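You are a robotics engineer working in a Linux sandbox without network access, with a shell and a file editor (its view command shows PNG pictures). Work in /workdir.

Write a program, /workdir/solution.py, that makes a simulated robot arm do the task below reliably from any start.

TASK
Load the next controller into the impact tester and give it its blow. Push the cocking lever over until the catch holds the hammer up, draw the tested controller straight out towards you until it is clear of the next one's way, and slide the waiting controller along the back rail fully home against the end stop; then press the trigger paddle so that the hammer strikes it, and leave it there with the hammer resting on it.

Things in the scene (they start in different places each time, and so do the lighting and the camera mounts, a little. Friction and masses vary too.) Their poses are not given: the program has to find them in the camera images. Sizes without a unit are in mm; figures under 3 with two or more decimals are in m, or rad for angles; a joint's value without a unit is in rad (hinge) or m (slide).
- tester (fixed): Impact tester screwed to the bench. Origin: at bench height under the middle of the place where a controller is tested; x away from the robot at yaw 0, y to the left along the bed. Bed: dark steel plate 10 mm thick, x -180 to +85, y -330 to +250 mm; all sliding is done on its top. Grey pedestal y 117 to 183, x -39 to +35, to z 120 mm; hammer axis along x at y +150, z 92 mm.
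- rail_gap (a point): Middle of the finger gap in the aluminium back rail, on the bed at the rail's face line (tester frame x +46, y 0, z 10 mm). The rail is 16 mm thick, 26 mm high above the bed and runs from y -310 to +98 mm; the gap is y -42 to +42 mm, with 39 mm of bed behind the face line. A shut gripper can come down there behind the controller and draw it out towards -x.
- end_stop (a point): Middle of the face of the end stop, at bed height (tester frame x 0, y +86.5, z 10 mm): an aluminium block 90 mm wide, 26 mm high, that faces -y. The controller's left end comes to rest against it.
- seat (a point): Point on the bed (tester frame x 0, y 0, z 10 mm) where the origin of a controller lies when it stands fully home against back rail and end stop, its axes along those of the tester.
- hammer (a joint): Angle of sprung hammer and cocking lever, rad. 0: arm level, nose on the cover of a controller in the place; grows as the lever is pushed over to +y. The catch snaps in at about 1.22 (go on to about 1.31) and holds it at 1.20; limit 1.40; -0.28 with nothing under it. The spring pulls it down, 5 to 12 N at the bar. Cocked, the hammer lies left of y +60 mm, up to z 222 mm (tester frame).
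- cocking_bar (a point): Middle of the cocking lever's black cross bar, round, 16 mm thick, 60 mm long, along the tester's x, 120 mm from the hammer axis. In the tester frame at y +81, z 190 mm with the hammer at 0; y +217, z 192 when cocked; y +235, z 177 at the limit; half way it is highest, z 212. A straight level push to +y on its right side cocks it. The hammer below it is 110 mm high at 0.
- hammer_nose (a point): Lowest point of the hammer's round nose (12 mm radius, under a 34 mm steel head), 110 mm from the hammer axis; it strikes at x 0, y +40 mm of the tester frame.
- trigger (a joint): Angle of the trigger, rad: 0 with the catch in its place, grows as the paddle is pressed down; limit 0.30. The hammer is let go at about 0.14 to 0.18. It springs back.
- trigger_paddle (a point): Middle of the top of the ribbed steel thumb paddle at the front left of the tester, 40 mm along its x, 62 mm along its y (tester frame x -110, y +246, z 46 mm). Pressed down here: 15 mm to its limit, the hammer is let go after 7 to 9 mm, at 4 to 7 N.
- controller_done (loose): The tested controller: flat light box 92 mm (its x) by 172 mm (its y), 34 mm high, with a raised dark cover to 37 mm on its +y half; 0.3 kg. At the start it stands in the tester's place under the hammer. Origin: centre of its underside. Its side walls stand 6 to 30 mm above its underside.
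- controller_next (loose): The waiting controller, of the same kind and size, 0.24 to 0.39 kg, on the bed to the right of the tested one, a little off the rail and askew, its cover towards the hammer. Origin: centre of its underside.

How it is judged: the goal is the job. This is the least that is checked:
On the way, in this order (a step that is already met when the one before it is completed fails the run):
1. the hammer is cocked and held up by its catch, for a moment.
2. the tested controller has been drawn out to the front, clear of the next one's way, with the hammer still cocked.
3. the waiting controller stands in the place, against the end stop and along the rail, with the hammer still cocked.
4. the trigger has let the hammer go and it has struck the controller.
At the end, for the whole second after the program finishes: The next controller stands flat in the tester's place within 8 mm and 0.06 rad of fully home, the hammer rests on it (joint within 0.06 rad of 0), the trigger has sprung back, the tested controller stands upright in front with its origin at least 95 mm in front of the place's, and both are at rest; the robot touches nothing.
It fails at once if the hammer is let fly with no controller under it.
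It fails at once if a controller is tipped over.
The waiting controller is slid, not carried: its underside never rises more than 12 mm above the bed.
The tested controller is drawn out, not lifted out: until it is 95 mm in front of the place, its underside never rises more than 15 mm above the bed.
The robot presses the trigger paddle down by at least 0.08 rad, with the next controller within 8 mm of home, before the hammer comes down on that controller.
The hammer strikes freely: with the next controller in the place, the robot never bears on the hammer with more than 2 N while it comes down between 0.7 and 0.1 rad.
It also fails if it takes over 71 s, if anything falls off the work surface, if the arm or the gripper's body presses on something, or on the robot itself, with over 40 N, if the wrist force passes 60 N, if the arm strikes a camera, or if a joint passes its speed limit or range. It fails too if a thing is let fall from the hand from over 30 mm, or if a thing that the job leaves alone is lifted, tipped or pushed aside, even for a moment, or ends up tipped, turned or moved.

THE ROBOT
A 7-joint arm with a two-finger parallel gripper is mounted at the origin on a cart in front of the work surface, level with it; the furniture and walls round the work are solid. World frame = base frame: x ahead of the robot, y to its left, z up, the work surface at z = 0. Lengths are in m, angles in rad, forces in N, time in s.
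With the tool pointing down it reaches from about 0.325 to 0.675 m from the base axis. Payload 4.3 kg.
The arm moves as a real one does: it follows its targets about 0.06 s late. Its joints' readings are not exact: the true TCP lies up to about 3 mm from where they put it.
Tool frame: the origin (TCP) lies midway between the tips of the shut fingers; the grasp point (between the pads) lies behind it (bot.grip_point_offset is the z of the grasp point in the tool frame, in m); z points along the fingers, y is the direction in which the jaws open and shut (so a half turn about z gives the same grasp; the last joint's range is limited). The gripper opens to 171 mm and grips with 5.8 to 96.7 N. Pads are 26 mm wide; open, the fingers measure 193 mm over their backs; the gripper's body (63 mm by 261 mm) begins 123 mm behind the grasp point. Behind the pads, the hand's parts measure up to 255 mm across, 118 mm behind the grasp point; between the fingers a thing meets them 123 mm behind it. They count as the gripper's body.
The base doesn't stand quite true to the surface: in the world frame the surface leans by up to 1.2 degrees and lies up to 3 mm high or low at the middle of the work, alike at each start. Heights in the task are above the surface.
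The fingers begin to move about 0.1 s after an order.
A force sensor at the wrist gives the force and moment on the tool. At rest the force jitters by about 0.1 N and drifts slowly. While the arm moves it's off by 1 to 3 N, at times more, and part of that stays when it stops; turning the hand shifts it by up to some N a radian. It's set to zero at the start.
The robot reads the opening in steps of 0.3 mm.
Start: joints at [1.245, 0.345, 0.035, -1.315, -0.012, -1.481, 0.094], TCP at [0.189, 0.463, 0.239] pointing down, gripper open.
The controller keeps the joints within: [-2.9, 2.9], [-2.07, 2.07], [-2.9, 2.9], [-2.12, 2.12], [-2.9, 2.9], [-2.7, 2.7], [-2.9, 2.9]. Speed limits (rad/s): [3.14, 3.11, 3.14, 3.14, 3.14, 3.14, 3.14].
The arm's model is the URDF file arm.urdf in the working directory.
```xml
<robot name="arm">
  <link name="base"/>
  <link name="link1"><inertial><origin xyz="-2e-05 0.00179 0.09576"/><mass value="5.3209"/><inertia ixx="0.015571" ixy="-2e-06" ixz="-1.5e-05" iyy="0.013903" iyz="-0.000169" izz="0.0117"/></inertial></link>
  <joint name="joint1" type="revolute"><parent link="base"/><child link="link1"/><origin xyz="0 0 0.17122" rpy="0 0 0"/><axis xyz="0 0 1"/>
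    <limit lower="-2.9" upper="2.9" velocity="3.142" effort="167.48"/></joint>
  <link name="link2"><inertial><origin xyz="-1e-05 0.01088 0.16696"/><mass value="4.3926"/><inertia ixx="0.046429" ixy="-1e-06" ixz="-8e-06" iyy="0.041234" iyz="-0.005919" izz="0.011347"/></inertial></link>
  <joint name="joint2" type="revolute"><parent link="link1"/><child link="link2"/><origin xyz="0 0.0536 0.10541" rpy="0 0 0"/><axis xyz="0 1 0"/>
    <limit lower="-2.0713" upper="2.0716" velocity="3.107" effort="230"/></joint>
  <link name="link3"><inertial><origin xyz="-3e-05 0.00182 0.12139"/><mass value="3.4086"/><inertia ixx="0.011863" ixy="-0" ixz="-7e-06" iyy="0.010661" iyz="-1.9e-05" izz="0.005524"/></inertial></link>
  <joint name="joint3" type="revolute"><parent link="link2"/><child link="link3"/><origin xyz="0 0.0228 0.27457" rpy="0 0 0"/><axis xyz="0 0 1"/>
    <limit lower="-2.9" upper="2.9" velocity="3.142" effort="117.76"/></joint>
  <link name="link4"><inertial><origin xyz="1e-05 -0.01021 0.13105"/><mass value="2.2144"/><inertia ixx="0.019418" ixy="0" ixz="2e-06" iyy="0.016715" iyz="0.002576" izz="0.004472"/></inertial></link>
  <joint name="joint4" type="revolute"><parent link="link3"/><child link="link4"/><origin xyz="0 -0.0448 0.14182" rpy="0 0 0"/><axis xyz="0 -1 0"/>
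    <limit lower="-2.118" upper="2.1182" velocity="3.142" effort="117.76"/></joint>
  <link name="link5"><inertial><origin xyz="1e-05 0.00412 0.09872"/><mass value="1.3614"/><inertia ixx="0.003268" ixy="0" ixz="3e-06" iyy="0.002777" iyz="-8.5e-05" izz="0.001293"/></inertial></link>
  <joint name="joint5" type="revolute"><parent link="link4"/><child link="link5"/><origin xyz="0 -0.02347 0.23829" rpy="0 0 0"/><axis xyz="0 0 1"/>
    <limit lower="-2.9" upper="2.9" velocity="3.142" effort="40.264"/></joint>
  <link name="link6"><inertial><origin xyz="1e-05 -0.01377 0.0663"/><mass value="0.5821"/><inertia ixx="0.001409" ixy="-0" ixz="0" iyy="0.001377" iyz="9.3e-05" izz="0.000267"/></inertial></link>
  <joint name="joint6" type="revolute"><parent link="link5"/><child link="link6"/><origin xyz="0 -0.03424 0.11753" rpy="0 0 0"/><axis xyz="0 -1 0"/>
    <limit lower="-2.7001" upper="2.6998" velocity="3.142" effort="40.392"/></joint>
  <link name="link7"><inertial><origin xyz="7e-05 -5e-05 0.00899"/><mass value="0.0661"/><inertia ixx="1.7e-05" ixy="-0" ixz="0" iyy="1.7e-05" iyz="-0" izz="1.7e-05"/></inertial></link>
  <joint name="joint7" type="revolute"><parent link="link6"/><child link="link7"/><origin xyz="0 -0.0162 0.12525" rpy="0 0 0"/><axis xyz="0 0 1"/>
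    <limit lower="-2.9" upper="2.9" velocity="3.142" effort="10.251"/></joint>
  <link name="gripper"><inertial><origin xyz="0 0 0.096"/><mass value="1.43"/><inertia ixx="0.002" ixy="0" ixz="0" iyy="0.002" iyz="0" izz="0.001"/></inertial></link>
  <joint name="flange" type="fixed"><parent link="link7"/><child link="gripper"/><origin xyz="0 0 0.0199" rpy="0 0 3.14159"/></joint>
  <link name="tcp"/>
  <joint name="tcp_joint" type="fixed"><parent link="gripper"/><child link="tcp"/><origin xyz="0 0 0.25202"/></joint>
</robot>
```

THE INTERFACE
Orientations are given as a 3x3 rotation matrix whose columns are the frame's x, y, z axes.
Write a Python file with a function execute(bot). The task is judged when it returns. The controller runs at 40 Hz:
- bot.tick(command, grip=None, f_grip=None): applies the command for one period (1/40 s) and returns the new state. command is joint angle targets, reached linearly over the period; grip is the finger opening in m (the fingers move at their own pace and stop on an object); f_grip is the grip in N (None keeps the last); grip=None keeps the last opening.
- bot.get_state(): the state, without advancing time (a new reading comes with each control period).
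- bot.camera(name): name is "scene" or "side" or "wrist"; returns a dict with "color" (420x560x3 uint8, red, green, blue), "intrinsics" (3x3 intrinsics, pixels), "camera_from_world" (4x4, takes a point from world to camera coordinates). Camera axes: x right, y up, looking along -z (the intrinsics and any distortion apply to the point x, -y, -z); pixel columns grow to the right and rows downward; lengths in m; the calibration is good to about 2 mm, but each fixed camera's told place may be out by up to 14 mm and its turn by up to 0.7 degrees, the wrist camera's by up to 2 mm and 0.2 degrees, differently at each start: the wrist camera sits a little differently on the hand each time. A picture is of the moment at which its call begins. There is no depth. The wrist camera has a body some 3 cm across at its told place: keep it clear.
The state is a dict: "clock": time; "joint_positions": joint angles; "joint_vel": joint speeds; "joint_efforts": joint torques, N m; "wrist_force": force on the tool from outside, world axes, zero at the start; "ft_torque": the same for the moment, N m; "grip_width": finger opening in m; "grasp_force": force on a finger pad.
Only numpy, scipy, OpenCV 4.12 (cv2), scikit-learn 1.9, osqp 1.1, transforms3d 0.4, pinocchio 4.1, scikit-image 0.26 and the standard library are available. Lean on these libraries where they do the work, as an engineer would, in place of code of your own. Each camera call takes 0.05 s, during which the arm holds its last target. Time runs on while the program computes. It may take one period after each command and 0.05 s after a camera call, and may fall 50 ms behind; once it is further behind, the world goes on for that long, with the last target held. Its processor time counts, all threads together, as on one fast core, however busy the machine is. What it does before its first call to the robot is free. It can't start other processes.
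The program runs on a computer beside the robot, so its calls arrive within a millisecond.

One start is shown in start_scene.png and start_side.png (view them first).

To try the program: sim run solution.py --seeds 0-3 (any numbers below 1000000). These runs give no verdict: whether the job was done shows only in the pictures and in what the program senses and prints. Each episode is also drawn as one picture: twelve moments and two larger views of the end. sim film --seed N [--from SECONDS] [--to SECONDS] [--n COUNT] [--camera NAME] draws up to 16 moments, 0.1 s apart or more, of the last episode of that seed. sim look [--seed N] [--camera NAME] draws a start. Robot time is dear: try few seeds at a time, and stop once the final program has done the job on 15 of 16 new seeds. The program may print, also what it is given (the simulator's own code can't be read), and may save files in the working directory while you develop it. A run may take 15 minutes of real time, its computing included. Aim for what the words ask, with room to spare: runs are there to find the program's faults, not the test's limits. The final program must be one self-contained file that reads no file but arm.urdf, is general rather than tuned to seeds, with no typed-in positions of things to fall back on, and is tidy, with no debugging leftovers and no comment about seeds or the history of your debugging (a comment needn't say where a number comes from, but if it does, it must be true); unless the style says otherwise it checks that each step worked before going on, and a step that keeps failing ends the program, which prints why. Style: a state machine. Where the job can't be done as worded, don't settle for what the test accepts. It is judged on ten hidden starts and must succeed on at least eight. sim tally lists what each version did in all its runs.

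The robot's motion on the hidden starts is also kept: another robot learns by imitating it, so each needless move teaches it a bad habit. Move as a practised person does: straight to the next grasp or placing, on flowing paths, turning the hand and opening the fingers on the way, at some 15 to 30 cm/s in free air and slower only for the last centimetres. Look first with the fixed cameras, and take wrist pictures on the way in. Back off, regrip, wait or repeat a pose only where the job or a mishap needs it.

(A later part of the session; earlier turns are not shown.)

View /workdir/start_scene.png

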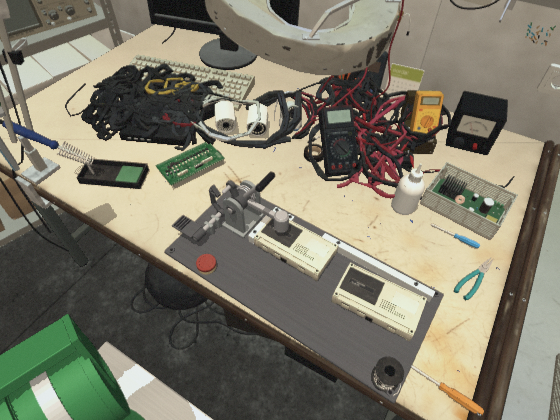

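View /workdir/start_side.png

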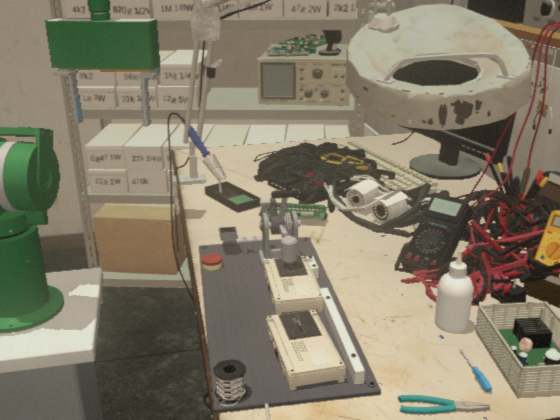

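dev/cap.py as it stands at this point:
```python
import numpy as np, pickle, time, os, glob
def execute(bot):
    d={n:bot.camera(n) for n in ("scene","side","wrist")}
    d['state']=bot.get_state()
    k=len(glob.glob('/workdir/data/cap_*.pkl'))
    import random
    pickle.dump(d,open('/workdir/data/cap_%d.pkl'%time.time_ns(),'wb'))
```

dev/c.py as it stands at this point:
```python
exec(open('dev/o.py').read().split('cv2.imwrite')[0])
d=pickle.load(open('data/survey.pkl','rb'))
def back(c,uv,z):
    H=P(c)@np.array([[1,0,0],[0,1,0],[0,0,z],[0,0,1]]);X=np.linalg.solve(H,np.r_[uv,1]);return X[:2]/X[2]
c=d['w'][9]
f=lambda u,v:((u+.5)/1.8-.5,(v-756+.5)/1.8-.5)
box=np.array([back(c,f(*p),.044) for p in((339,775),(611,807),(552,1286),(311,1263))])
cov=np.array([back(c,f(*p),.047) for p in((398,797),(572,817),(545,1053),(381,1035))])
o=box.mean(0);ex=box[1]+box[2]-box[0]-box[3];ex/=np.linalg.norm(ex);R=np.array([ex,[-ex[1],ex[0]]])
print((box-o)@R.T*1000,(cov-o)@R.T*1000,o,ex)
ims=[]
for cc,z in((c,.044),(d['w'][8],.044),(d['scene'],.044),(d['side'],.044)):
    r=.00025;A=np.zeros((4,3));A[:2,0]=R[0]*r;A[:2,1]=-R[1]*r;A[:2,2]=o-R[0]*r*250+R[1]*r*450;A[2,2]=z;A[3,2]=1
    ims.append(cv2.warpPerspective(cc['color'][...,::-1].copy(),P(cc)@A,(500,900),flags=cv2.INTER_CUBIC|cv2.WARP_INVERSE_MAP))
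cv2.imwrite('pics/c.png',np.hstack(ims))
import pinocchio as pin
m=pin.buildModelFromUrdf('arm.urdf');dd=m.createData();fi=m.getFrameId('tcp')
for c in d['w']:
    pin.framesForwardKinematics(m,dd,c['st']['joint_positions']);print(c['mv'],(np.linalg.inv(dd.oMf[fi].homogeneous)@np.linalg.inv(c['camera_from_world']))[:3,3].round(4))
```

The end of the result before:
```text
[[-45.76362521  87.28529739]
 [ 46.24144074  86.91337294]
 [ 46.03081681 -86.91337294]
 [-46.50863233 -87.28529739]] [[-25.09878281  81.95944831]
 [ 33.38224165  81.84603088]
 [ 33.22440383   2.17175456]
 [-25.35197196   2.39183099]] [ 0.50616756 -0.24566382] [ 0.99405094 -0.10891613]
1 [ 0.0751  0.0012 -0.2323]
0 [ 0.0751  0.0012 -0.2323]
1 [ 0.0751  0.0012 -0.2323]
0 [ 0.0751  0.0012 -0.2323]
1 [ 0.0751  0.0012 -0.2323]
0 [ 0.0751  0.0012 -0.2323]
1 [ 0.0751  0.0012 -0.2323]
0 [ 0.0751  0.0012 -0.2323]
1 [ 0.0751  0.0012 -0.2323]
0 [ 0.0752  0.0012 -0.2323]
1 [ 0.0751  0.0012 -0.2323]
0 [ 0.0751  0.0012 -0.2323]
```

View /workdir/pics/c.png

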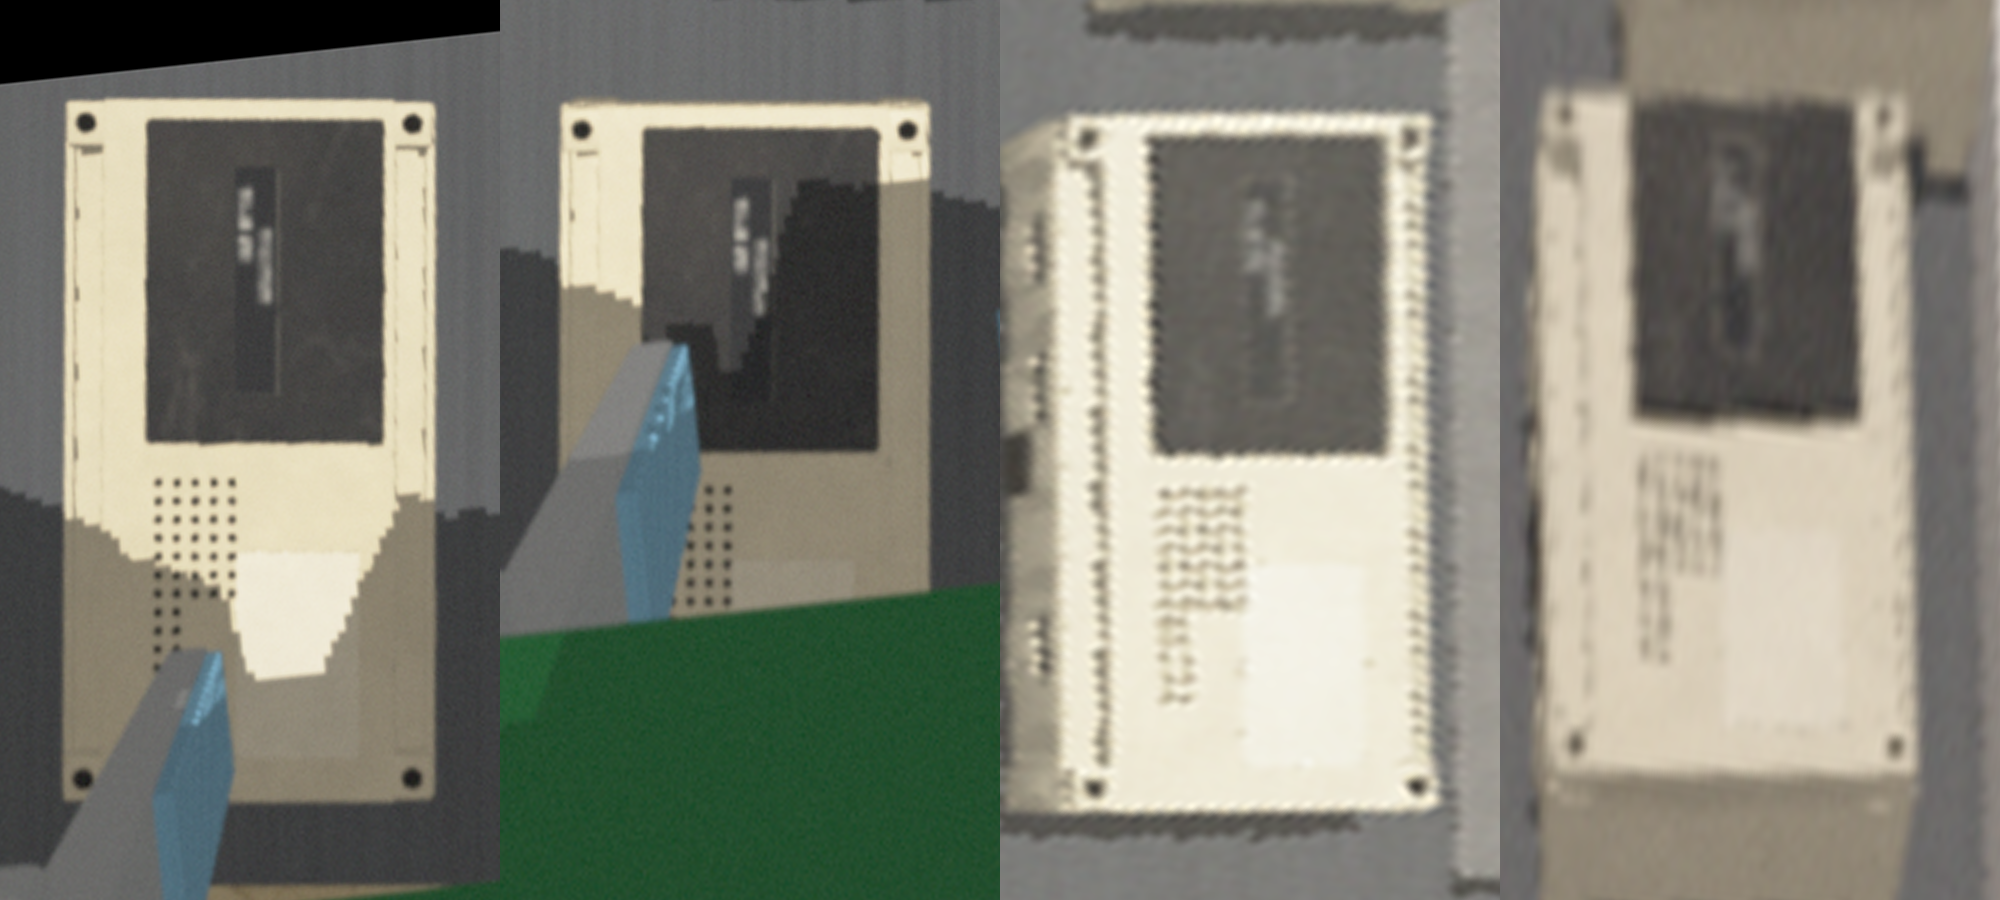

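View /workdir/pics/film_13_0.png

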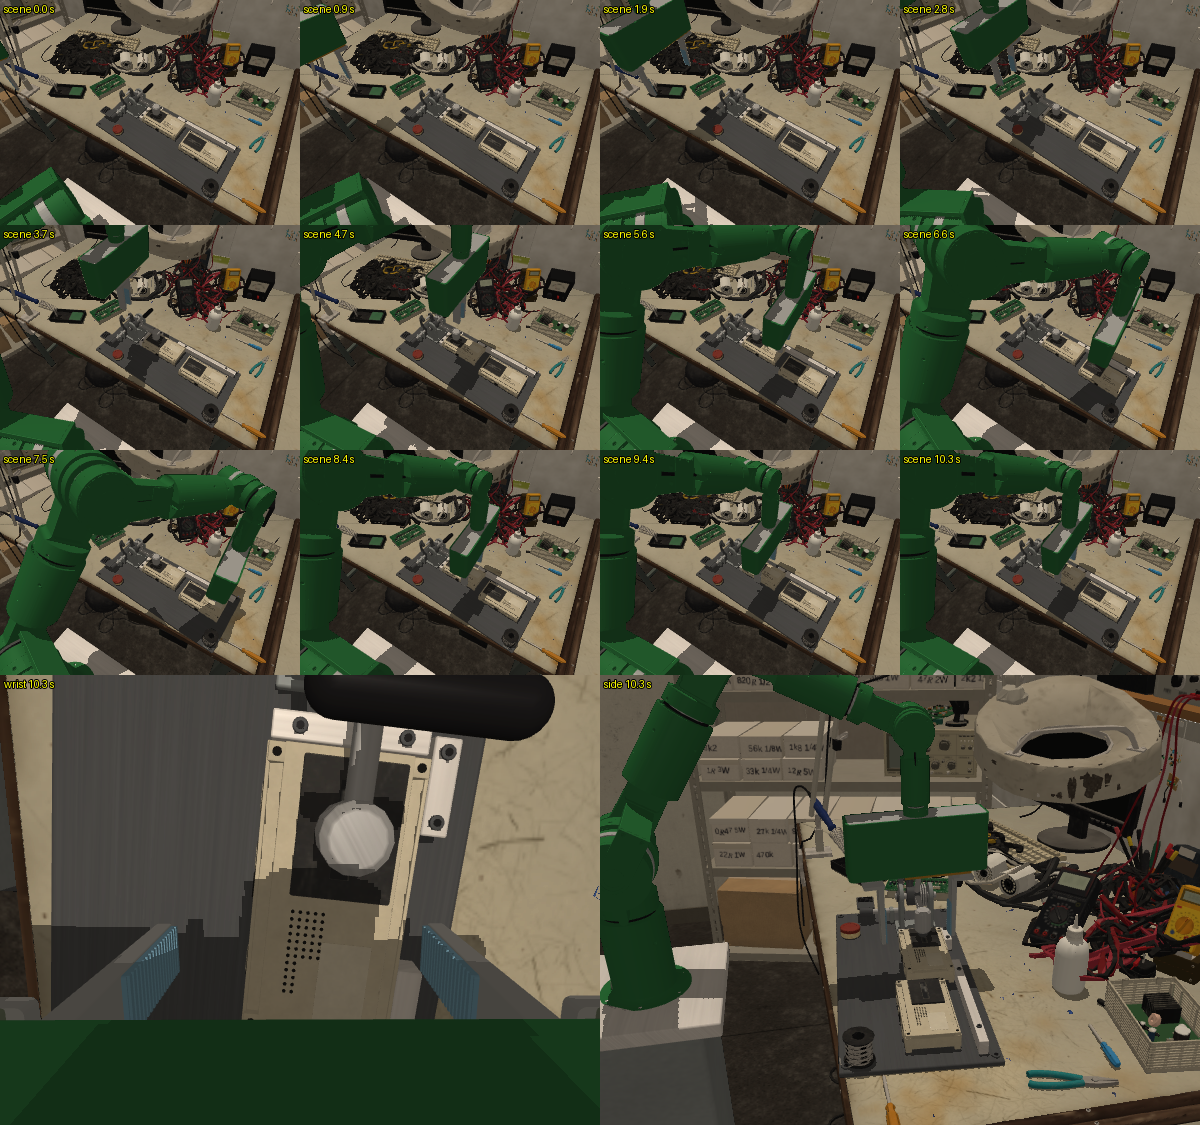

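```bash
cd /workdir; cat > dev/p1.py <<'E'
"""Load the next controller into the impact tester and give it its blow.

A state machine: LOOK -> COCK -> DRAW -> SLIDE (-> RESEAT) -> FIRE -> DONE.
Poses come from fitting a box model of the tester and the controllers to the
edges in the pictures.  Paths are laid out in the tester's frame, in m and rad.
"""
from collections import Counter, namedtuple

import cv2
import numpy as np
import pinocchio as pin
from scipy.ndimage import gaussian_filter1d, map_coordinates, uniform_filter1d

cv2.setNumThreads(1)

# ------------------------------------------------------------------ geometry

BED_Z = 0.010
HALF_WIDTH, HALF_LENGTH = 0.046, 0.086      # of a controller
HAMMER_AXIS = np.array([0.0, 0.150, 0.092])
BAR_ARM, BAR_RADIUS = 0.120, 0.008
BAR_RISE = np.arctan2(0.098, 0.069)         # of the lever, with the hammer at 0
HAMMER_HELD, HAMMER_PUSHED = 1.20, 1.31
PADDLE = np.array([-0.110, 0.246, 0.046])
GAP_END = 0.042                             # left end of the rail's finger gap
FINGER_HALF_WIDTH = 0.013

LIGHT, DARK, UNKNOWN = 1, -1, 0
TESTER, TESTED, WAITING, HAND = range(4)
Box = namedtuple("Box", "body shade low high")


def box(body, shade, x, y, z):
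    """A box in the frame of `body`, from its extents in mm."""
    return Box(body, shade, *(np.array([x, y, z], float).T / 1000))


def controller_boxes(body):
    return [box(body, LIGHT, (-46, 46), (-86, 86), (6, 33)),
            box(body, DARK, (-25, 33), (2, 81), (33.5, 37))]


# Boxes whose outlines are fitted, and boxes that only hide or adjoin them.
OUTLINED = [box(TESTER, DARK, (-180, 85), (-330, 250), (0, 10)),
            box(TESTER, LIGHT, (46, 62), (-310, -42), (10, 36)),
            box(TESTER, LIGHT, (46, 62), (42, 98), (10, 36)),
            *controller_boxes(TESTED), *controller_boxes(WAITING)]
FITTINGS = [box(TESTER, UNKNOWN, (-45, 45), (86.5, 105), (10, 36)),     # end stop
            box(TESTER, UNKNOWN, (-45, 45), (105, 240), (10, 200)),     # pedestal
            box(TESTER, UNKNOWN, (-135, -45), (185, 280), (10, 48))]    # trigger
HAMMER_DOWN = [box(TESTER, UNKNOWN, (-18, 18), (22, 105), (50, 111)),
               box(TESTER, UNKNOWN, (-39, 39), (70, 105), (150, 200))]
HAMMER_UP = [box(TESTER, UNKNOWN, (-18, 18), (60, 150), (140, 222))]


def hand_boxes(opening):
    half = 500 * opening
    return [box(HAND, UNKNOWN, (-35, 35), (-135, 135), (-250, -122)),
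            box(HAND, UNKNOWN, (-16, 16), (half - 2, half + 18), (-125, 2)),
            box(HAND, UNKNOWN, (-16, 16), (-half - 18, 2 - half), (-125, 2))]


def bar_position(angle):
    rise = BAR_RISE + angle
    return HAMMER_AXIS + BAR_ARM * np.array([0.0, -np.cos(rise), np.sin(rise)])


def transform(position, rpy=(0.0, 0.0, 0.0)):
    matrix = np.eye(4)
    matrix[:3, :3] = pin.rpy.rpyToMatrix(*map(float, rpy))
    matrix[:3, 3] = position
    return matrix


def on_bed(pose):
    """The frame of a controller at (x, y, yaw) in the tester's frame."""
    return transform((pose[0], pose[1], BED_Z), (0, 0, pose[2]))


def apply(matrix, points):
    return points @ matrix[:3, :3].T + matrix[:3, 3]


# ---------------------------------------------------------------- perception

class View:
    """A grey picture, its camera, and where the hand was."""

    def __init__(self, shot, hand, opening, wrist):
        self.grey = cv2.cvtColor(shot["color"], cv2.COLOR_RGB2GRAY).astype(np.float32)
        self.lens = shot["intrinsics"] @ np.diag([1.0, -1.0, -1.0])
        self.camera = shot["camera_from_world"]
        self.hand, self.opening = hand, opening
        self.doubt = np.repeat((0.0015, 0.002) if wrist else (0.008, 0.007), 3)

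    def project(self, points):
        pixels = apply(self.camera, points) @ self.lens.T
        return pixels[:, :2] / pixels[:, 2:]

    def sample(self, pixels):
        return map_coordinates(self.grey, [pixels[..., 1], pixels[..., 0]], order=1, mode="nearest")

    def contains(self, pixels, margin=4):
        size = np.array(self.grey.shape[::-1])
        return np.all((pixels > margin) & (pixels < size - margin), axis=-1)

    def find(self, patches, frame, area, yaws, step):
        """Best (x, y, yaw) of a pattern of shaded rectangles lying in the xy plane of
        `frame` with its origin inside `area`, and the correlation there."""
        corner = np.min([patch[1] for patch in patches], axis=0)
        size = np.max([patch[2] for patch in patches], axis=0) - corner
        pattern = np.zeros(np.rint(size / step).astype(int)[::-1], np.float32)
        for shade, low, high in patches:
            (c0, r0), (c1, r1) = np.rint((np.array([low, high]) - corner) / step).astype(int)
            pattern[r0:r1, c0:c1] = shade
        centre, reach = np.mean(area, axis=1), np.ptp(area, axis=1) / 2
        origin = corner - reach + step / 2
        from_grid = np.array([[step, 0, origin[0]], [0, step, origin[1]], [0, 0, 0], [0, 0, 1]])
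        grid_size = tuple(int(n) for n in (size + 2 * reach) / step)
        best = (-1.0, None)
        for yaw in yaws:
            turned = transform((*centre, 0), (0, 0, yaw))
            plan = cv2.warpPerspective(self.grey, self.lens @ (self.camera @ frame @ turned)[:3] @ from_grid,
                                       grid_size, flags=cv2.INTER_LINEAR | cv2.WARP_INVERSE_MAP)
            _, score, _, cell = cv2.minMaxLoc(cv2.matchTemplate(plan, pattern, cv2.TM_CCOEFF_NORMED))
            if score > best[0]:
                x, y, _ = apply(turned, np.append(np.array(cell) * step - reach, 0))
                best = (score, np.array([x, y, yaw]))
        return best[1], best[0]


def outline_samples(spacing=0.009):
    """Points along the upper and lower edges of the outlined boxes: box index, point, direction."""
    owners, points, directions = [], [], []
    for index, (_, _, low, high) in enumerate(OUTLINED):
        corners = np.array([[low[0], low[1]], [high[0], low[1]], [high[0], high[1]], [low[0], high[1]]])
        for start, end in zip(corners, np.roll(corners, -1, axis=0)):
            length = np.linalg.norm(end - start)
            count = int(np.clip(length / spacing, 2, 30))
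            for share in (np.arange(count) + 0.5) / count:
                for z in (low[2], high[2]):
                    owners.append(index)
                    points.append([*(start + share * (end - start)), z])
                    directions.append([*((end - start) / length), 0])
    return np.array(owners), np.array(points), np.array(directions)


class Scene:
    """Iterated Kalman filter over the tester's pose in the world (position, roll, pitch, yaw)
    and each controller's pose on the bed (x, y, yaw).  Every view brings six further
    unknowns of its own: the error of its camera's told pose."""

    SLOTS = {TESTED: slice(6, 9), WAITING: slice(9, 12)}
    OWNERS, POINTS, DIRECTIONS = outline_samples()
    BODIES = np.array([b.body for b in OUTLINED])[OWNERS]
    TESTER_PATTERN = [(1.0, (-0.190, -0.350), (0.110, 0.270)), (-1.0, (-0.180, -0.330), (0.085, 0.250)),
                      (0.3, (-0.060, -0.320), (0.046, -0.140)), (1.0, (0.046, -0.310), (0.066, -0.040)),
                      (1.0, (-0.046, -0.086), (0.055, 0.010)), (0.0, (-0.046, 0.010), (0.066, 0.110))]
    CONTROLLER_PATTERN = [(-0.5, (-0.054, -0.094), (0.054, 0.094)), (1.0, (-0.046, -0.086), (0.046, 0.086)),
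                          (-1.0, (-0.025, 0.002), (0.033, 0.081))]
    PIXEL_NOISE = 1.2

    def __init__(self):
        self.mean = np.zeros(12)
        self.covariance = np.diag(np.square([0.05, 0.05, 0.002, 0.012, 0.012, 0.1] + [0.004, 0.004, 0.03] * 2))
        self.cocked = False

    @property
    def tester(self):
        return transform(self.mean[:3], self.mean[3:6])

    def pose(self, body):
        return self.mean[self.SLOTS[body]].copy()

    def expect(self, body, pose):
        """Forget where a controller was: it should now be near `pose`."""
        slot = self.SLOTS[body]
        self.mean[slot] = pose
        self.covariance[slot, :] = self.covariance[:, slot] = 0
        self.covariance[slot, slot] = np.diag(np.square([0.006, 0.006, 0.06]))

    def find_tester(self, view):
        """Search the arm's whole reach for the bed."""
        pose, score = view.find(self.TESTER_PATTERN, transform((0, 0, BED_Z)), ((0.30, 0.75), (-0.35, 0.35)),
                                np.arange(-0.6, 0.61, 0.025), 0.005)
        self.mean[[0, 1, 5]] = pose
        return score > 0.45

    def find_controller(self, view, body, area):
        pose, score = view.find(self.CONTROLLER_PATTERN, self.tester @ transform((0, 0, BED_Z + 0.035)), area,
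                                np.arange(-0.45, 0.46, 0.03), 0.002)
        if score > 0.5:
            self.expect(body, pose)
        return score > 0.5

    def update(self, view):
        """Fit the model to a view, correct the view's camera, and return for each body the share
        of its visible outline that was found.  A view that does not show the tester is dropped."""
        prior = np.append(self.mean, np.zeros(6))
        information = np.diag(np.append(np.zeros(12), view.doubt ** -2))
        information[:12, :12] = np.linalg.inv(self.covariance)
        chosen, normals = self._visible_edges(view, prior)
        if len(chosen) < 20:
            return np.zeros(3)
        state = prior.copy()
        for reach in (None, 5, 3):
            pixels = self._pixels(view, state, chosen)
            jacobian = np.stack([np.sum((self._pixels(view, state + nudge, chosen) - pixels) * normals, axis=1)
                                 for nudge in 1e-5 * np.eye(18)], axis=1) / 1e-5
            if reach is None:
                start = self._common_shift(view, pixels, normals)
                offsets, found = self._edge_offsets(view, pixels + start[:, None] * normals, normals, 7)
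                offsets, misfit = offsets + start, offsets
            else:
                offsets, found = self._edge_offsets(view, pixels, normals, reach)
                misfit = offsets
            for tolerance in np.geomspace(reach or 7, 0.8, 5):
                weights = found / (1 + (misfit / tolerance) ** 2) / self.PIXEL_NOISE ** 2
                posterior = information + jacobian.T @ (weights[:, None] * jacobian)
                step = np.linalg.solve(posterior, jacobian.T @ (weights * offsets) + information @ (prior - state))
                misfit = offsets - jacobian @ step
            state += step
        matched, bodies = found & (np.abs(misfit) < 1.5), self.BODIES[chosen]
        support = np.array([matched[bodies == b].sum() / max(np.sum(bodies == b), 16) for b in range(3)])
        if support[TESTER] < 0.4:
            return np.zeros(3)
        self.mean, self.covariance = state[:12], np.linalg.inv(posterior)[:12, :12]
        view.camera = transform(state[12:15], state[15:18]) @ view.camera
        return support

    def hammer_is_at(self, view, angle, tolerance=0.06):
        """Whether the black cocking bar shows, darker than both its sides, near that hammer angle."""
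        along = np.linspace(-0.028, 0.028, 15)[:, None] * (1, 0, 0)
        eye = np.linalg.inv(view.camera @ self.tester)[:3, 3]
        for trial in angle + tolerance * np.linspace(-1, 1, 7):
            middle = bar_position(trial)
            across = np.cross(middle - eye, (1, 0, 0))
            across *= BAR_RADIUS / np.linalg.norm(across)
            pixels = np.array([view.project(apply(self.tester, middle + along + k * across))
                               for k in (-1.7, -0.4, 0.4, 1.7)])
            left, inner_left, inner_right, right = np.median(view.sample(pixels), axis=1)
            if view.contains(pixels).all() and min(left, right) > 1.35 * max(inner_left, inner_right):
                return True
        return False

    @staticmethod
    def _frames(state):
        tester = transform(state[:3], state[3:6])
        return [tester, tester @ on_bed(state[6:9]), tester @ on_bed(state[9:12])]

    def _pixels(self, view, state, chosen, along=0.0):
        to_image = view.lens @ (transform(state[12:15], state[15:18]) @ view.camera)[:3]
        matrices = (to_image @ np.array(self._frames(state)))[self.BODIES[chosen]]
        points = self.POINTS[chosen] + along * self.DIRECTIONS[chosen]
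        pixels = np.einsum("nij,nj->ni", matrices[:, :, :3], points) + matrices[:, :, 3]
        return pixels[:, :2] / pixels[:, 2:]

    def _visible_edges(self, view, state):
        """The outline samples that part light from dark in this view, with normals towards the light."""
        chosen = np.arange(len(self.POINTS))
        chosen = chosen[view.contains(self._pixels(view, state, chosen), 8)]
        pixels = self._pixels(view, state, chosen)
        tangents = self._pixels(view, state, chosen, 0.001) - pixels
        normals = tangents[:, ::-1] * (1, -1) / np.linalg.norm(tangents, axis=1, keepdims=True)

        boxes = OUTLINED + FITTINGS + (HAMMER_UP if self.cocked else HAMMER_DOWN) + hand_boxes(view.opening)
        probes = pixels + np.array([-3, -0.2, 0.2, 3])[:, None, None] * normals
        hits = self._cast(view, self._frames(state) + [view.hand], boxes, probes.reshape(-1, 2)).reshape(4, -1)
        shades = np.array([b.shade for b in boxes] + [LIGHT])[hits]
        usable = ((hits[0] == hits[1]) & (hits[2] == hits[3]) & (shades[1] * shades[2] == -1)
                  & np.any(hits == self.OWNERS[chosen], axis=0))
        return chosen[usable], (normals * shades[2][:, None])[usable]

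    @staticmethod
    def _cast(view, frames, boxes, pixels):
        """Index of the box seen at each pixel; len(boxes) stands for the bench."""
        rays = np.linalg.solve(view.lens, np.vstack([pixels.T, np.ones(len(pixels))]))
        from_camera = [np.linalg.inv(view.camera @ frame) for frame in frames]
        slopes = [1 / (matrix[:3, :3] @ rays + 1e-12) for matrix in from_camera]
        depths = np.full((len(boxes) + 1, len(pixels)), 1e3)
        for depth, (body, _, low, high) in zip(depths, boxes):
            eye = from_camera[body][:3, 3]
            near, far = (low - eye)[:, None] * slopes[body], (high - eye)[:, None] * slopes[body]
            enter, leave = np.minimum(near, far).max(axis=0), np.maximum(near, far).min(axis=0)
            depth[:] = np.where((enter < leave) & (enter > 0), enter, np.inf)
        return depths.argmin(axis=0)

    @staticmethod
    def _contrast(view, pixels, normals, reach):
        """Relative rise of brightness along each normal, at -reach..reach pixels."""
        steps = np.arange(-reach - 1, reach + 2)
        profiles = view.sample(pixels[:, None] + steps[:, None] * normals[:, None])
        return (profiles[:, 2:] - profiles[:, :-2]) / (uniform_filter1d(profiles, 7, axis=1)[:, 1:-1] + 10)

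    def _common_shift(self, view, pixels, normals, reach=30):
        """Offset along each normal under the shift of the whole outline that suits the picture best."""
        contrast = gaussian_filter1d(self._contrast(view, pixels, normals, reach).clip(0, 0.5), 1.0, axis=1)
        shifts = np.mgrid[-reach:reach + 1:2, -reach:reach + 1:2].reshape(2, -1)
        offsets = normals @ shifts[:, np.hypot(*shifts) <= reach]
        votes = np.take_along_axis(contrast, np.rint(offsets).astype(int) + reach, axis=1).sum(axis=0)
        return offsets[:, votes.argmax()]

    def _edge_offsets(self, view, pixels, normals, reach):
        """Distance along each normal to the strongest edge nearby, and whether there is one."""
        contrast = self._contrast(view, pixels, normals, reach + 1)
        peak = contrast[:, 1:-1].argmax(axis=1)
        before, top, after = np.take_along_axis(contrast, peak[:, None] + np.arange(3), axis=1).T
        found = (top > 0.15) & (top >= before) & (top >= after)
        fraction = (after - before) / (2 * np.maximum(2 * top - before - after, 1e-6))
        return peak - reach + fraction.clip(-0.5, 0.5), found
E
cat > dev/t1.py <<'E'
import sys,time,pickle,glob;sys.path.insert(0,'dev')
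from p1 import *
np.set_printoptions(precision=1,suppress=True,linewidth=200)
m=pin.buildModelFromUrdf('arm.urdf');dd=m.createData();fi=m.getFrameId('tcp')
def V(c,st,w):
    pin.framesForwardKinematics(m,dd,st['joint_positions']);return View(c,dd.oMf[fi].homogeneous.copy(),st['grip_width'],w)
def draw(s,v,c,k=2):
    st=np.r_[s.mean,np.zeros(6)];ch,n=s._visible_edges(v,st);px=s._pixels(v,st,ch);o,f=s._edge_offsets(v,px,n,3)
    im=cv2.resize(c['color'][...,::-1],None,fx=k,fy=k,interpolation=cv2.INTER_CUBIC)
    for p,a,b in zip(px,o,f): cv2.circle(im,tuple(np.rint((p+.5)*k-.5).astype(int).tolist()),2,(0,255,0) if b and abs(a)<.7 else (255,0,0) if b and abs(a)<1.5 else (0,0,255),-1)
    return im
def init(d,st):
    s=Scene();v=V(d['scene'],st,0);t=time.process_time()
    a=s.find_tester(v);b=s.find_controller(v,WAITING,((-.1,.04),(-.3,-.16)));t1=time.process_time()
    m0=s.mean.copy();su=s.update(v);t2=time.process_time();m1=s.mean.copy();v2=V(d['side'],st,0);s2=s.update(v2)
    print(a,b,'%.3f %.3f'%(t1-t,t2-t1),su*100,s2*100,s.hammer_is_at(v,0),s.hammer_is_at(v,1.2),s.mean*1e3)
    return s,v,v2
if __name__=='__main__':
  D=[pickle.load(open(f,'rb')) for f in sorted(glob.glob('data/cap_*.pkl'))]
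  for d in D: init(d,d['state'])
  d=pickle.load(open('data/survey.pkl','rb'));s,v,v2=init(d,D[0]['state']);ims=[draw(s,v,d['scene']),draw(s,v2,d['side'])]
  for i,c in enumerate(d['w']):
    v=V(c,c['st'],1);t=time.process_time();su=s.update(v);print(i,'%.3f'%(time.process_time()-t),su*100,s.mean*1e3,s.hammer_is_at(v,0),(np.linalg.inv(v.camera)-np.linalg.inv(c['camera_from_world']))[:3,3]*1e3)
    if i in(3,5,8,9): ims.append(draw(s,v,c))
  cv2.imwrite('pics/t.png',cv2.resize(np.vstack([np.hstack(ims[i:i+2]) for i in(0,2,4)]),None,fx=.8,fy=.8,interpolation=cv2.INTER_AREA))
E
python dev/t1.py
```

View /workdir/pics/t.png

```text
True True 0.082 0.011 [92.8 96.2 95.4] [94.  85.7 93.7] True False [ 555.6   28.    -0.3  -14.1   12.    87.7   -1.     0.6   -3.   -25.8 -227.8  161. ]
True True 0.079 0.009 [56.4 79.6 97.5] [83.2 97.8 97.4] True False [ 548.6  -38.1    0.3   -9.5   16.9  -93.4    0.2    3.    -6.8  -26.2 -206.3   -4.6]
True True 0.079 0.009 [56.1 64.8 93.8] [58.2 96.1 87.2] True False [ 543.6  -22.1    0.    -5.5    5.5  -50.    -3.     3.2  -15.5  -42.  -211.3   21.9]
True True 0.080 0.007 [97.4 92.5 88.3] [91.5 76.5 88.3] True False [ 543.4  -36.7   -0.4  -21.4    9.9   16.2   -0.5    1.1    0.3  -19.2 -225.5  160.2]
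True True 0.081 0.009 [74.2 70.4 93.7] [86.3 96.2 93.2] True False [ 553.3  -23.     0.3  -15.3   11.2  -48.6    1.     3.2    7.1  -34.1 -227.4   25.1]
True True 0.082 0.008 [59.6 38.9 92.1] [84.9 93.5 62.7] True False [ 546.7  -18.4    0.4  -17.8   -2.3  -68.4   -0.1    0.8    8.8  -19.9 -216.1  137.2]
True True 0.079 0.008 [96.7 79.2 94.3] [99.3 75.5 92.2] True False [ 554.2  -24.8    0.7  -19.6    6.8  -23.9    0.     1.5    3.8  -22.3 -225.7  255.5]
True True 0.078 0.008 [94.4 59.3 80. ] [92.  93.5 72.9] True False [ 546.7   29.2    0.1  -17.9   13.2  -54.4    0.5    5.9    2.   -14.8 -216.8  136.3]
True True 0.079 0.008 [98.9 92.5 82.6] [82.9 72.9 90.3] True False [ 553.5   24.4   -0.1  -19.2   10.    54.2    0.1    1.9   -0.8  -38.  -216.8   89.5]
True True 0.079 0.008 [97.9 96.2 94.9] [96.8 76.1 93. ] True False [ 549.5  -30.1    0.3   -8.9   10.1   61.7   -0.7    1.1   -5.   -41.6 -218.4   18.2]
True True 0.079 0.007 [97.4 94.4 93.2] [87.4 85.1 85. ] True False [ 562.   -35.3    0.7  -13.9   13.5  -71.4    0.1    0.7   -2.6  -28.9 -206.3  102.2]
True True 0.078 0.008 [75.  83.3 95.7] [78.8 97.9 92.5] True False [ 535.2  -18.7    0.3  -17.5   12.9  -82.    -1.3    1.5   -3.8  -14.5 -213.2  149.6]
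True True 0.081 0.009 [56.4 79.6 97.5] [83.2 97.8 97.4] True False [ 548.6  -38.1    0.3   -9.5   16.9  -93.4    0.2    3.    -6.8  -26.2 -206.3   -4.6]
0 0.001 [0. 0. 0.] [ 548.6  -38.1    0.3   -9.5   16.9  -93.4    0.2    3.    -6.8  -26.2 -206.3   -4.6] False [0. 0. 0.]
1 0.001 [0. 0. 0.] [ 548.6  -38.1    0.3   -9.5   16.9  -93.4    0.2    3.    -6.8  -26.2 -206.3   -4.6] False [0. 0. 0.]
2 0.004 [100.   0.   0.] [ 548.   -44.9   -0.1  -12.4   16.9 -100.6    0.2    3.    -6.   -26.  -206.3   -3.6] False [0.3 0.2 0.2]
3 0.005 [100.   0.   0.] [ 547.7  -44.3   -0.4  -13.2   18.8 -105.5    0.2    3.    -5.5  -25.9 -206.4   -3. ] False [-0.3 -0.5  0.2]
4 0.004 [100.   31.2   0. ] [ 547.5  -43.9   -1.2  -13.8   17.1 -106.9   -0.1    2.9   -1.4  -25.9 -206.4   -2.4] True [-0.3 -0.7  0.9]
5 0.005 [100. 100.   0.] [ 548.   -44.1   -0.9  -13.5   14.6 -106.9   -0.7    0.9   -0.4  -26.  -206.6   -2.1] True [-0.8  0.4  0.3]
6 0.006 [ 93.3 100.    0. ] [ 548.5  -44.4   -0.5  -14.1   14.1 -107.5   -0.9    0.9   -2.7  -26.  -206.6   -2. ] False [-1.3  0.8 -0.2]
7 0.006 [ 90.6 100.   88.9] [ 549.1  -44.3   -0.3  -14.5   14.3 -107.4   -1.     0.3   -3.6  -26.1 -206.6   -0.3] False [-2.   0.3 -0.5]
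8 0.006 [ 86. 100. 100.] [ 549.7  -44.2   -0.2  -14.8   14.9 -107.2   -1.1    0.3   -3.7  -26.3 -206.8   -0.7] False [-2.4 -0.3 -0.4]
9 0.006 [ 71.4   0.  100. ] [ 550.3  -44.    -0.1  -14.2   15.4 -107.4   -1.1    0.4   -3.4  -26.2 -206.7   -0.9] False [-3.2 -1.1 -0.4]
10 0.006 [ 88.1 100.   80.6] [ 550.5  -44.    -0.1  -14.3   15.8 -107.5   -1.1    0.1   -3.4  -26.3 -206.8   -0.8] False [-1.4  0.5 -0.2]
11 0.005 [ 90.5 100.    0. ] [ 550.5  -44.1   -0.2  -14.5   16.1 -107.9   -1.2   -0.    -3.4  -26.3 -206.9   -0.5] False [0.3 0.9 0.2]
```

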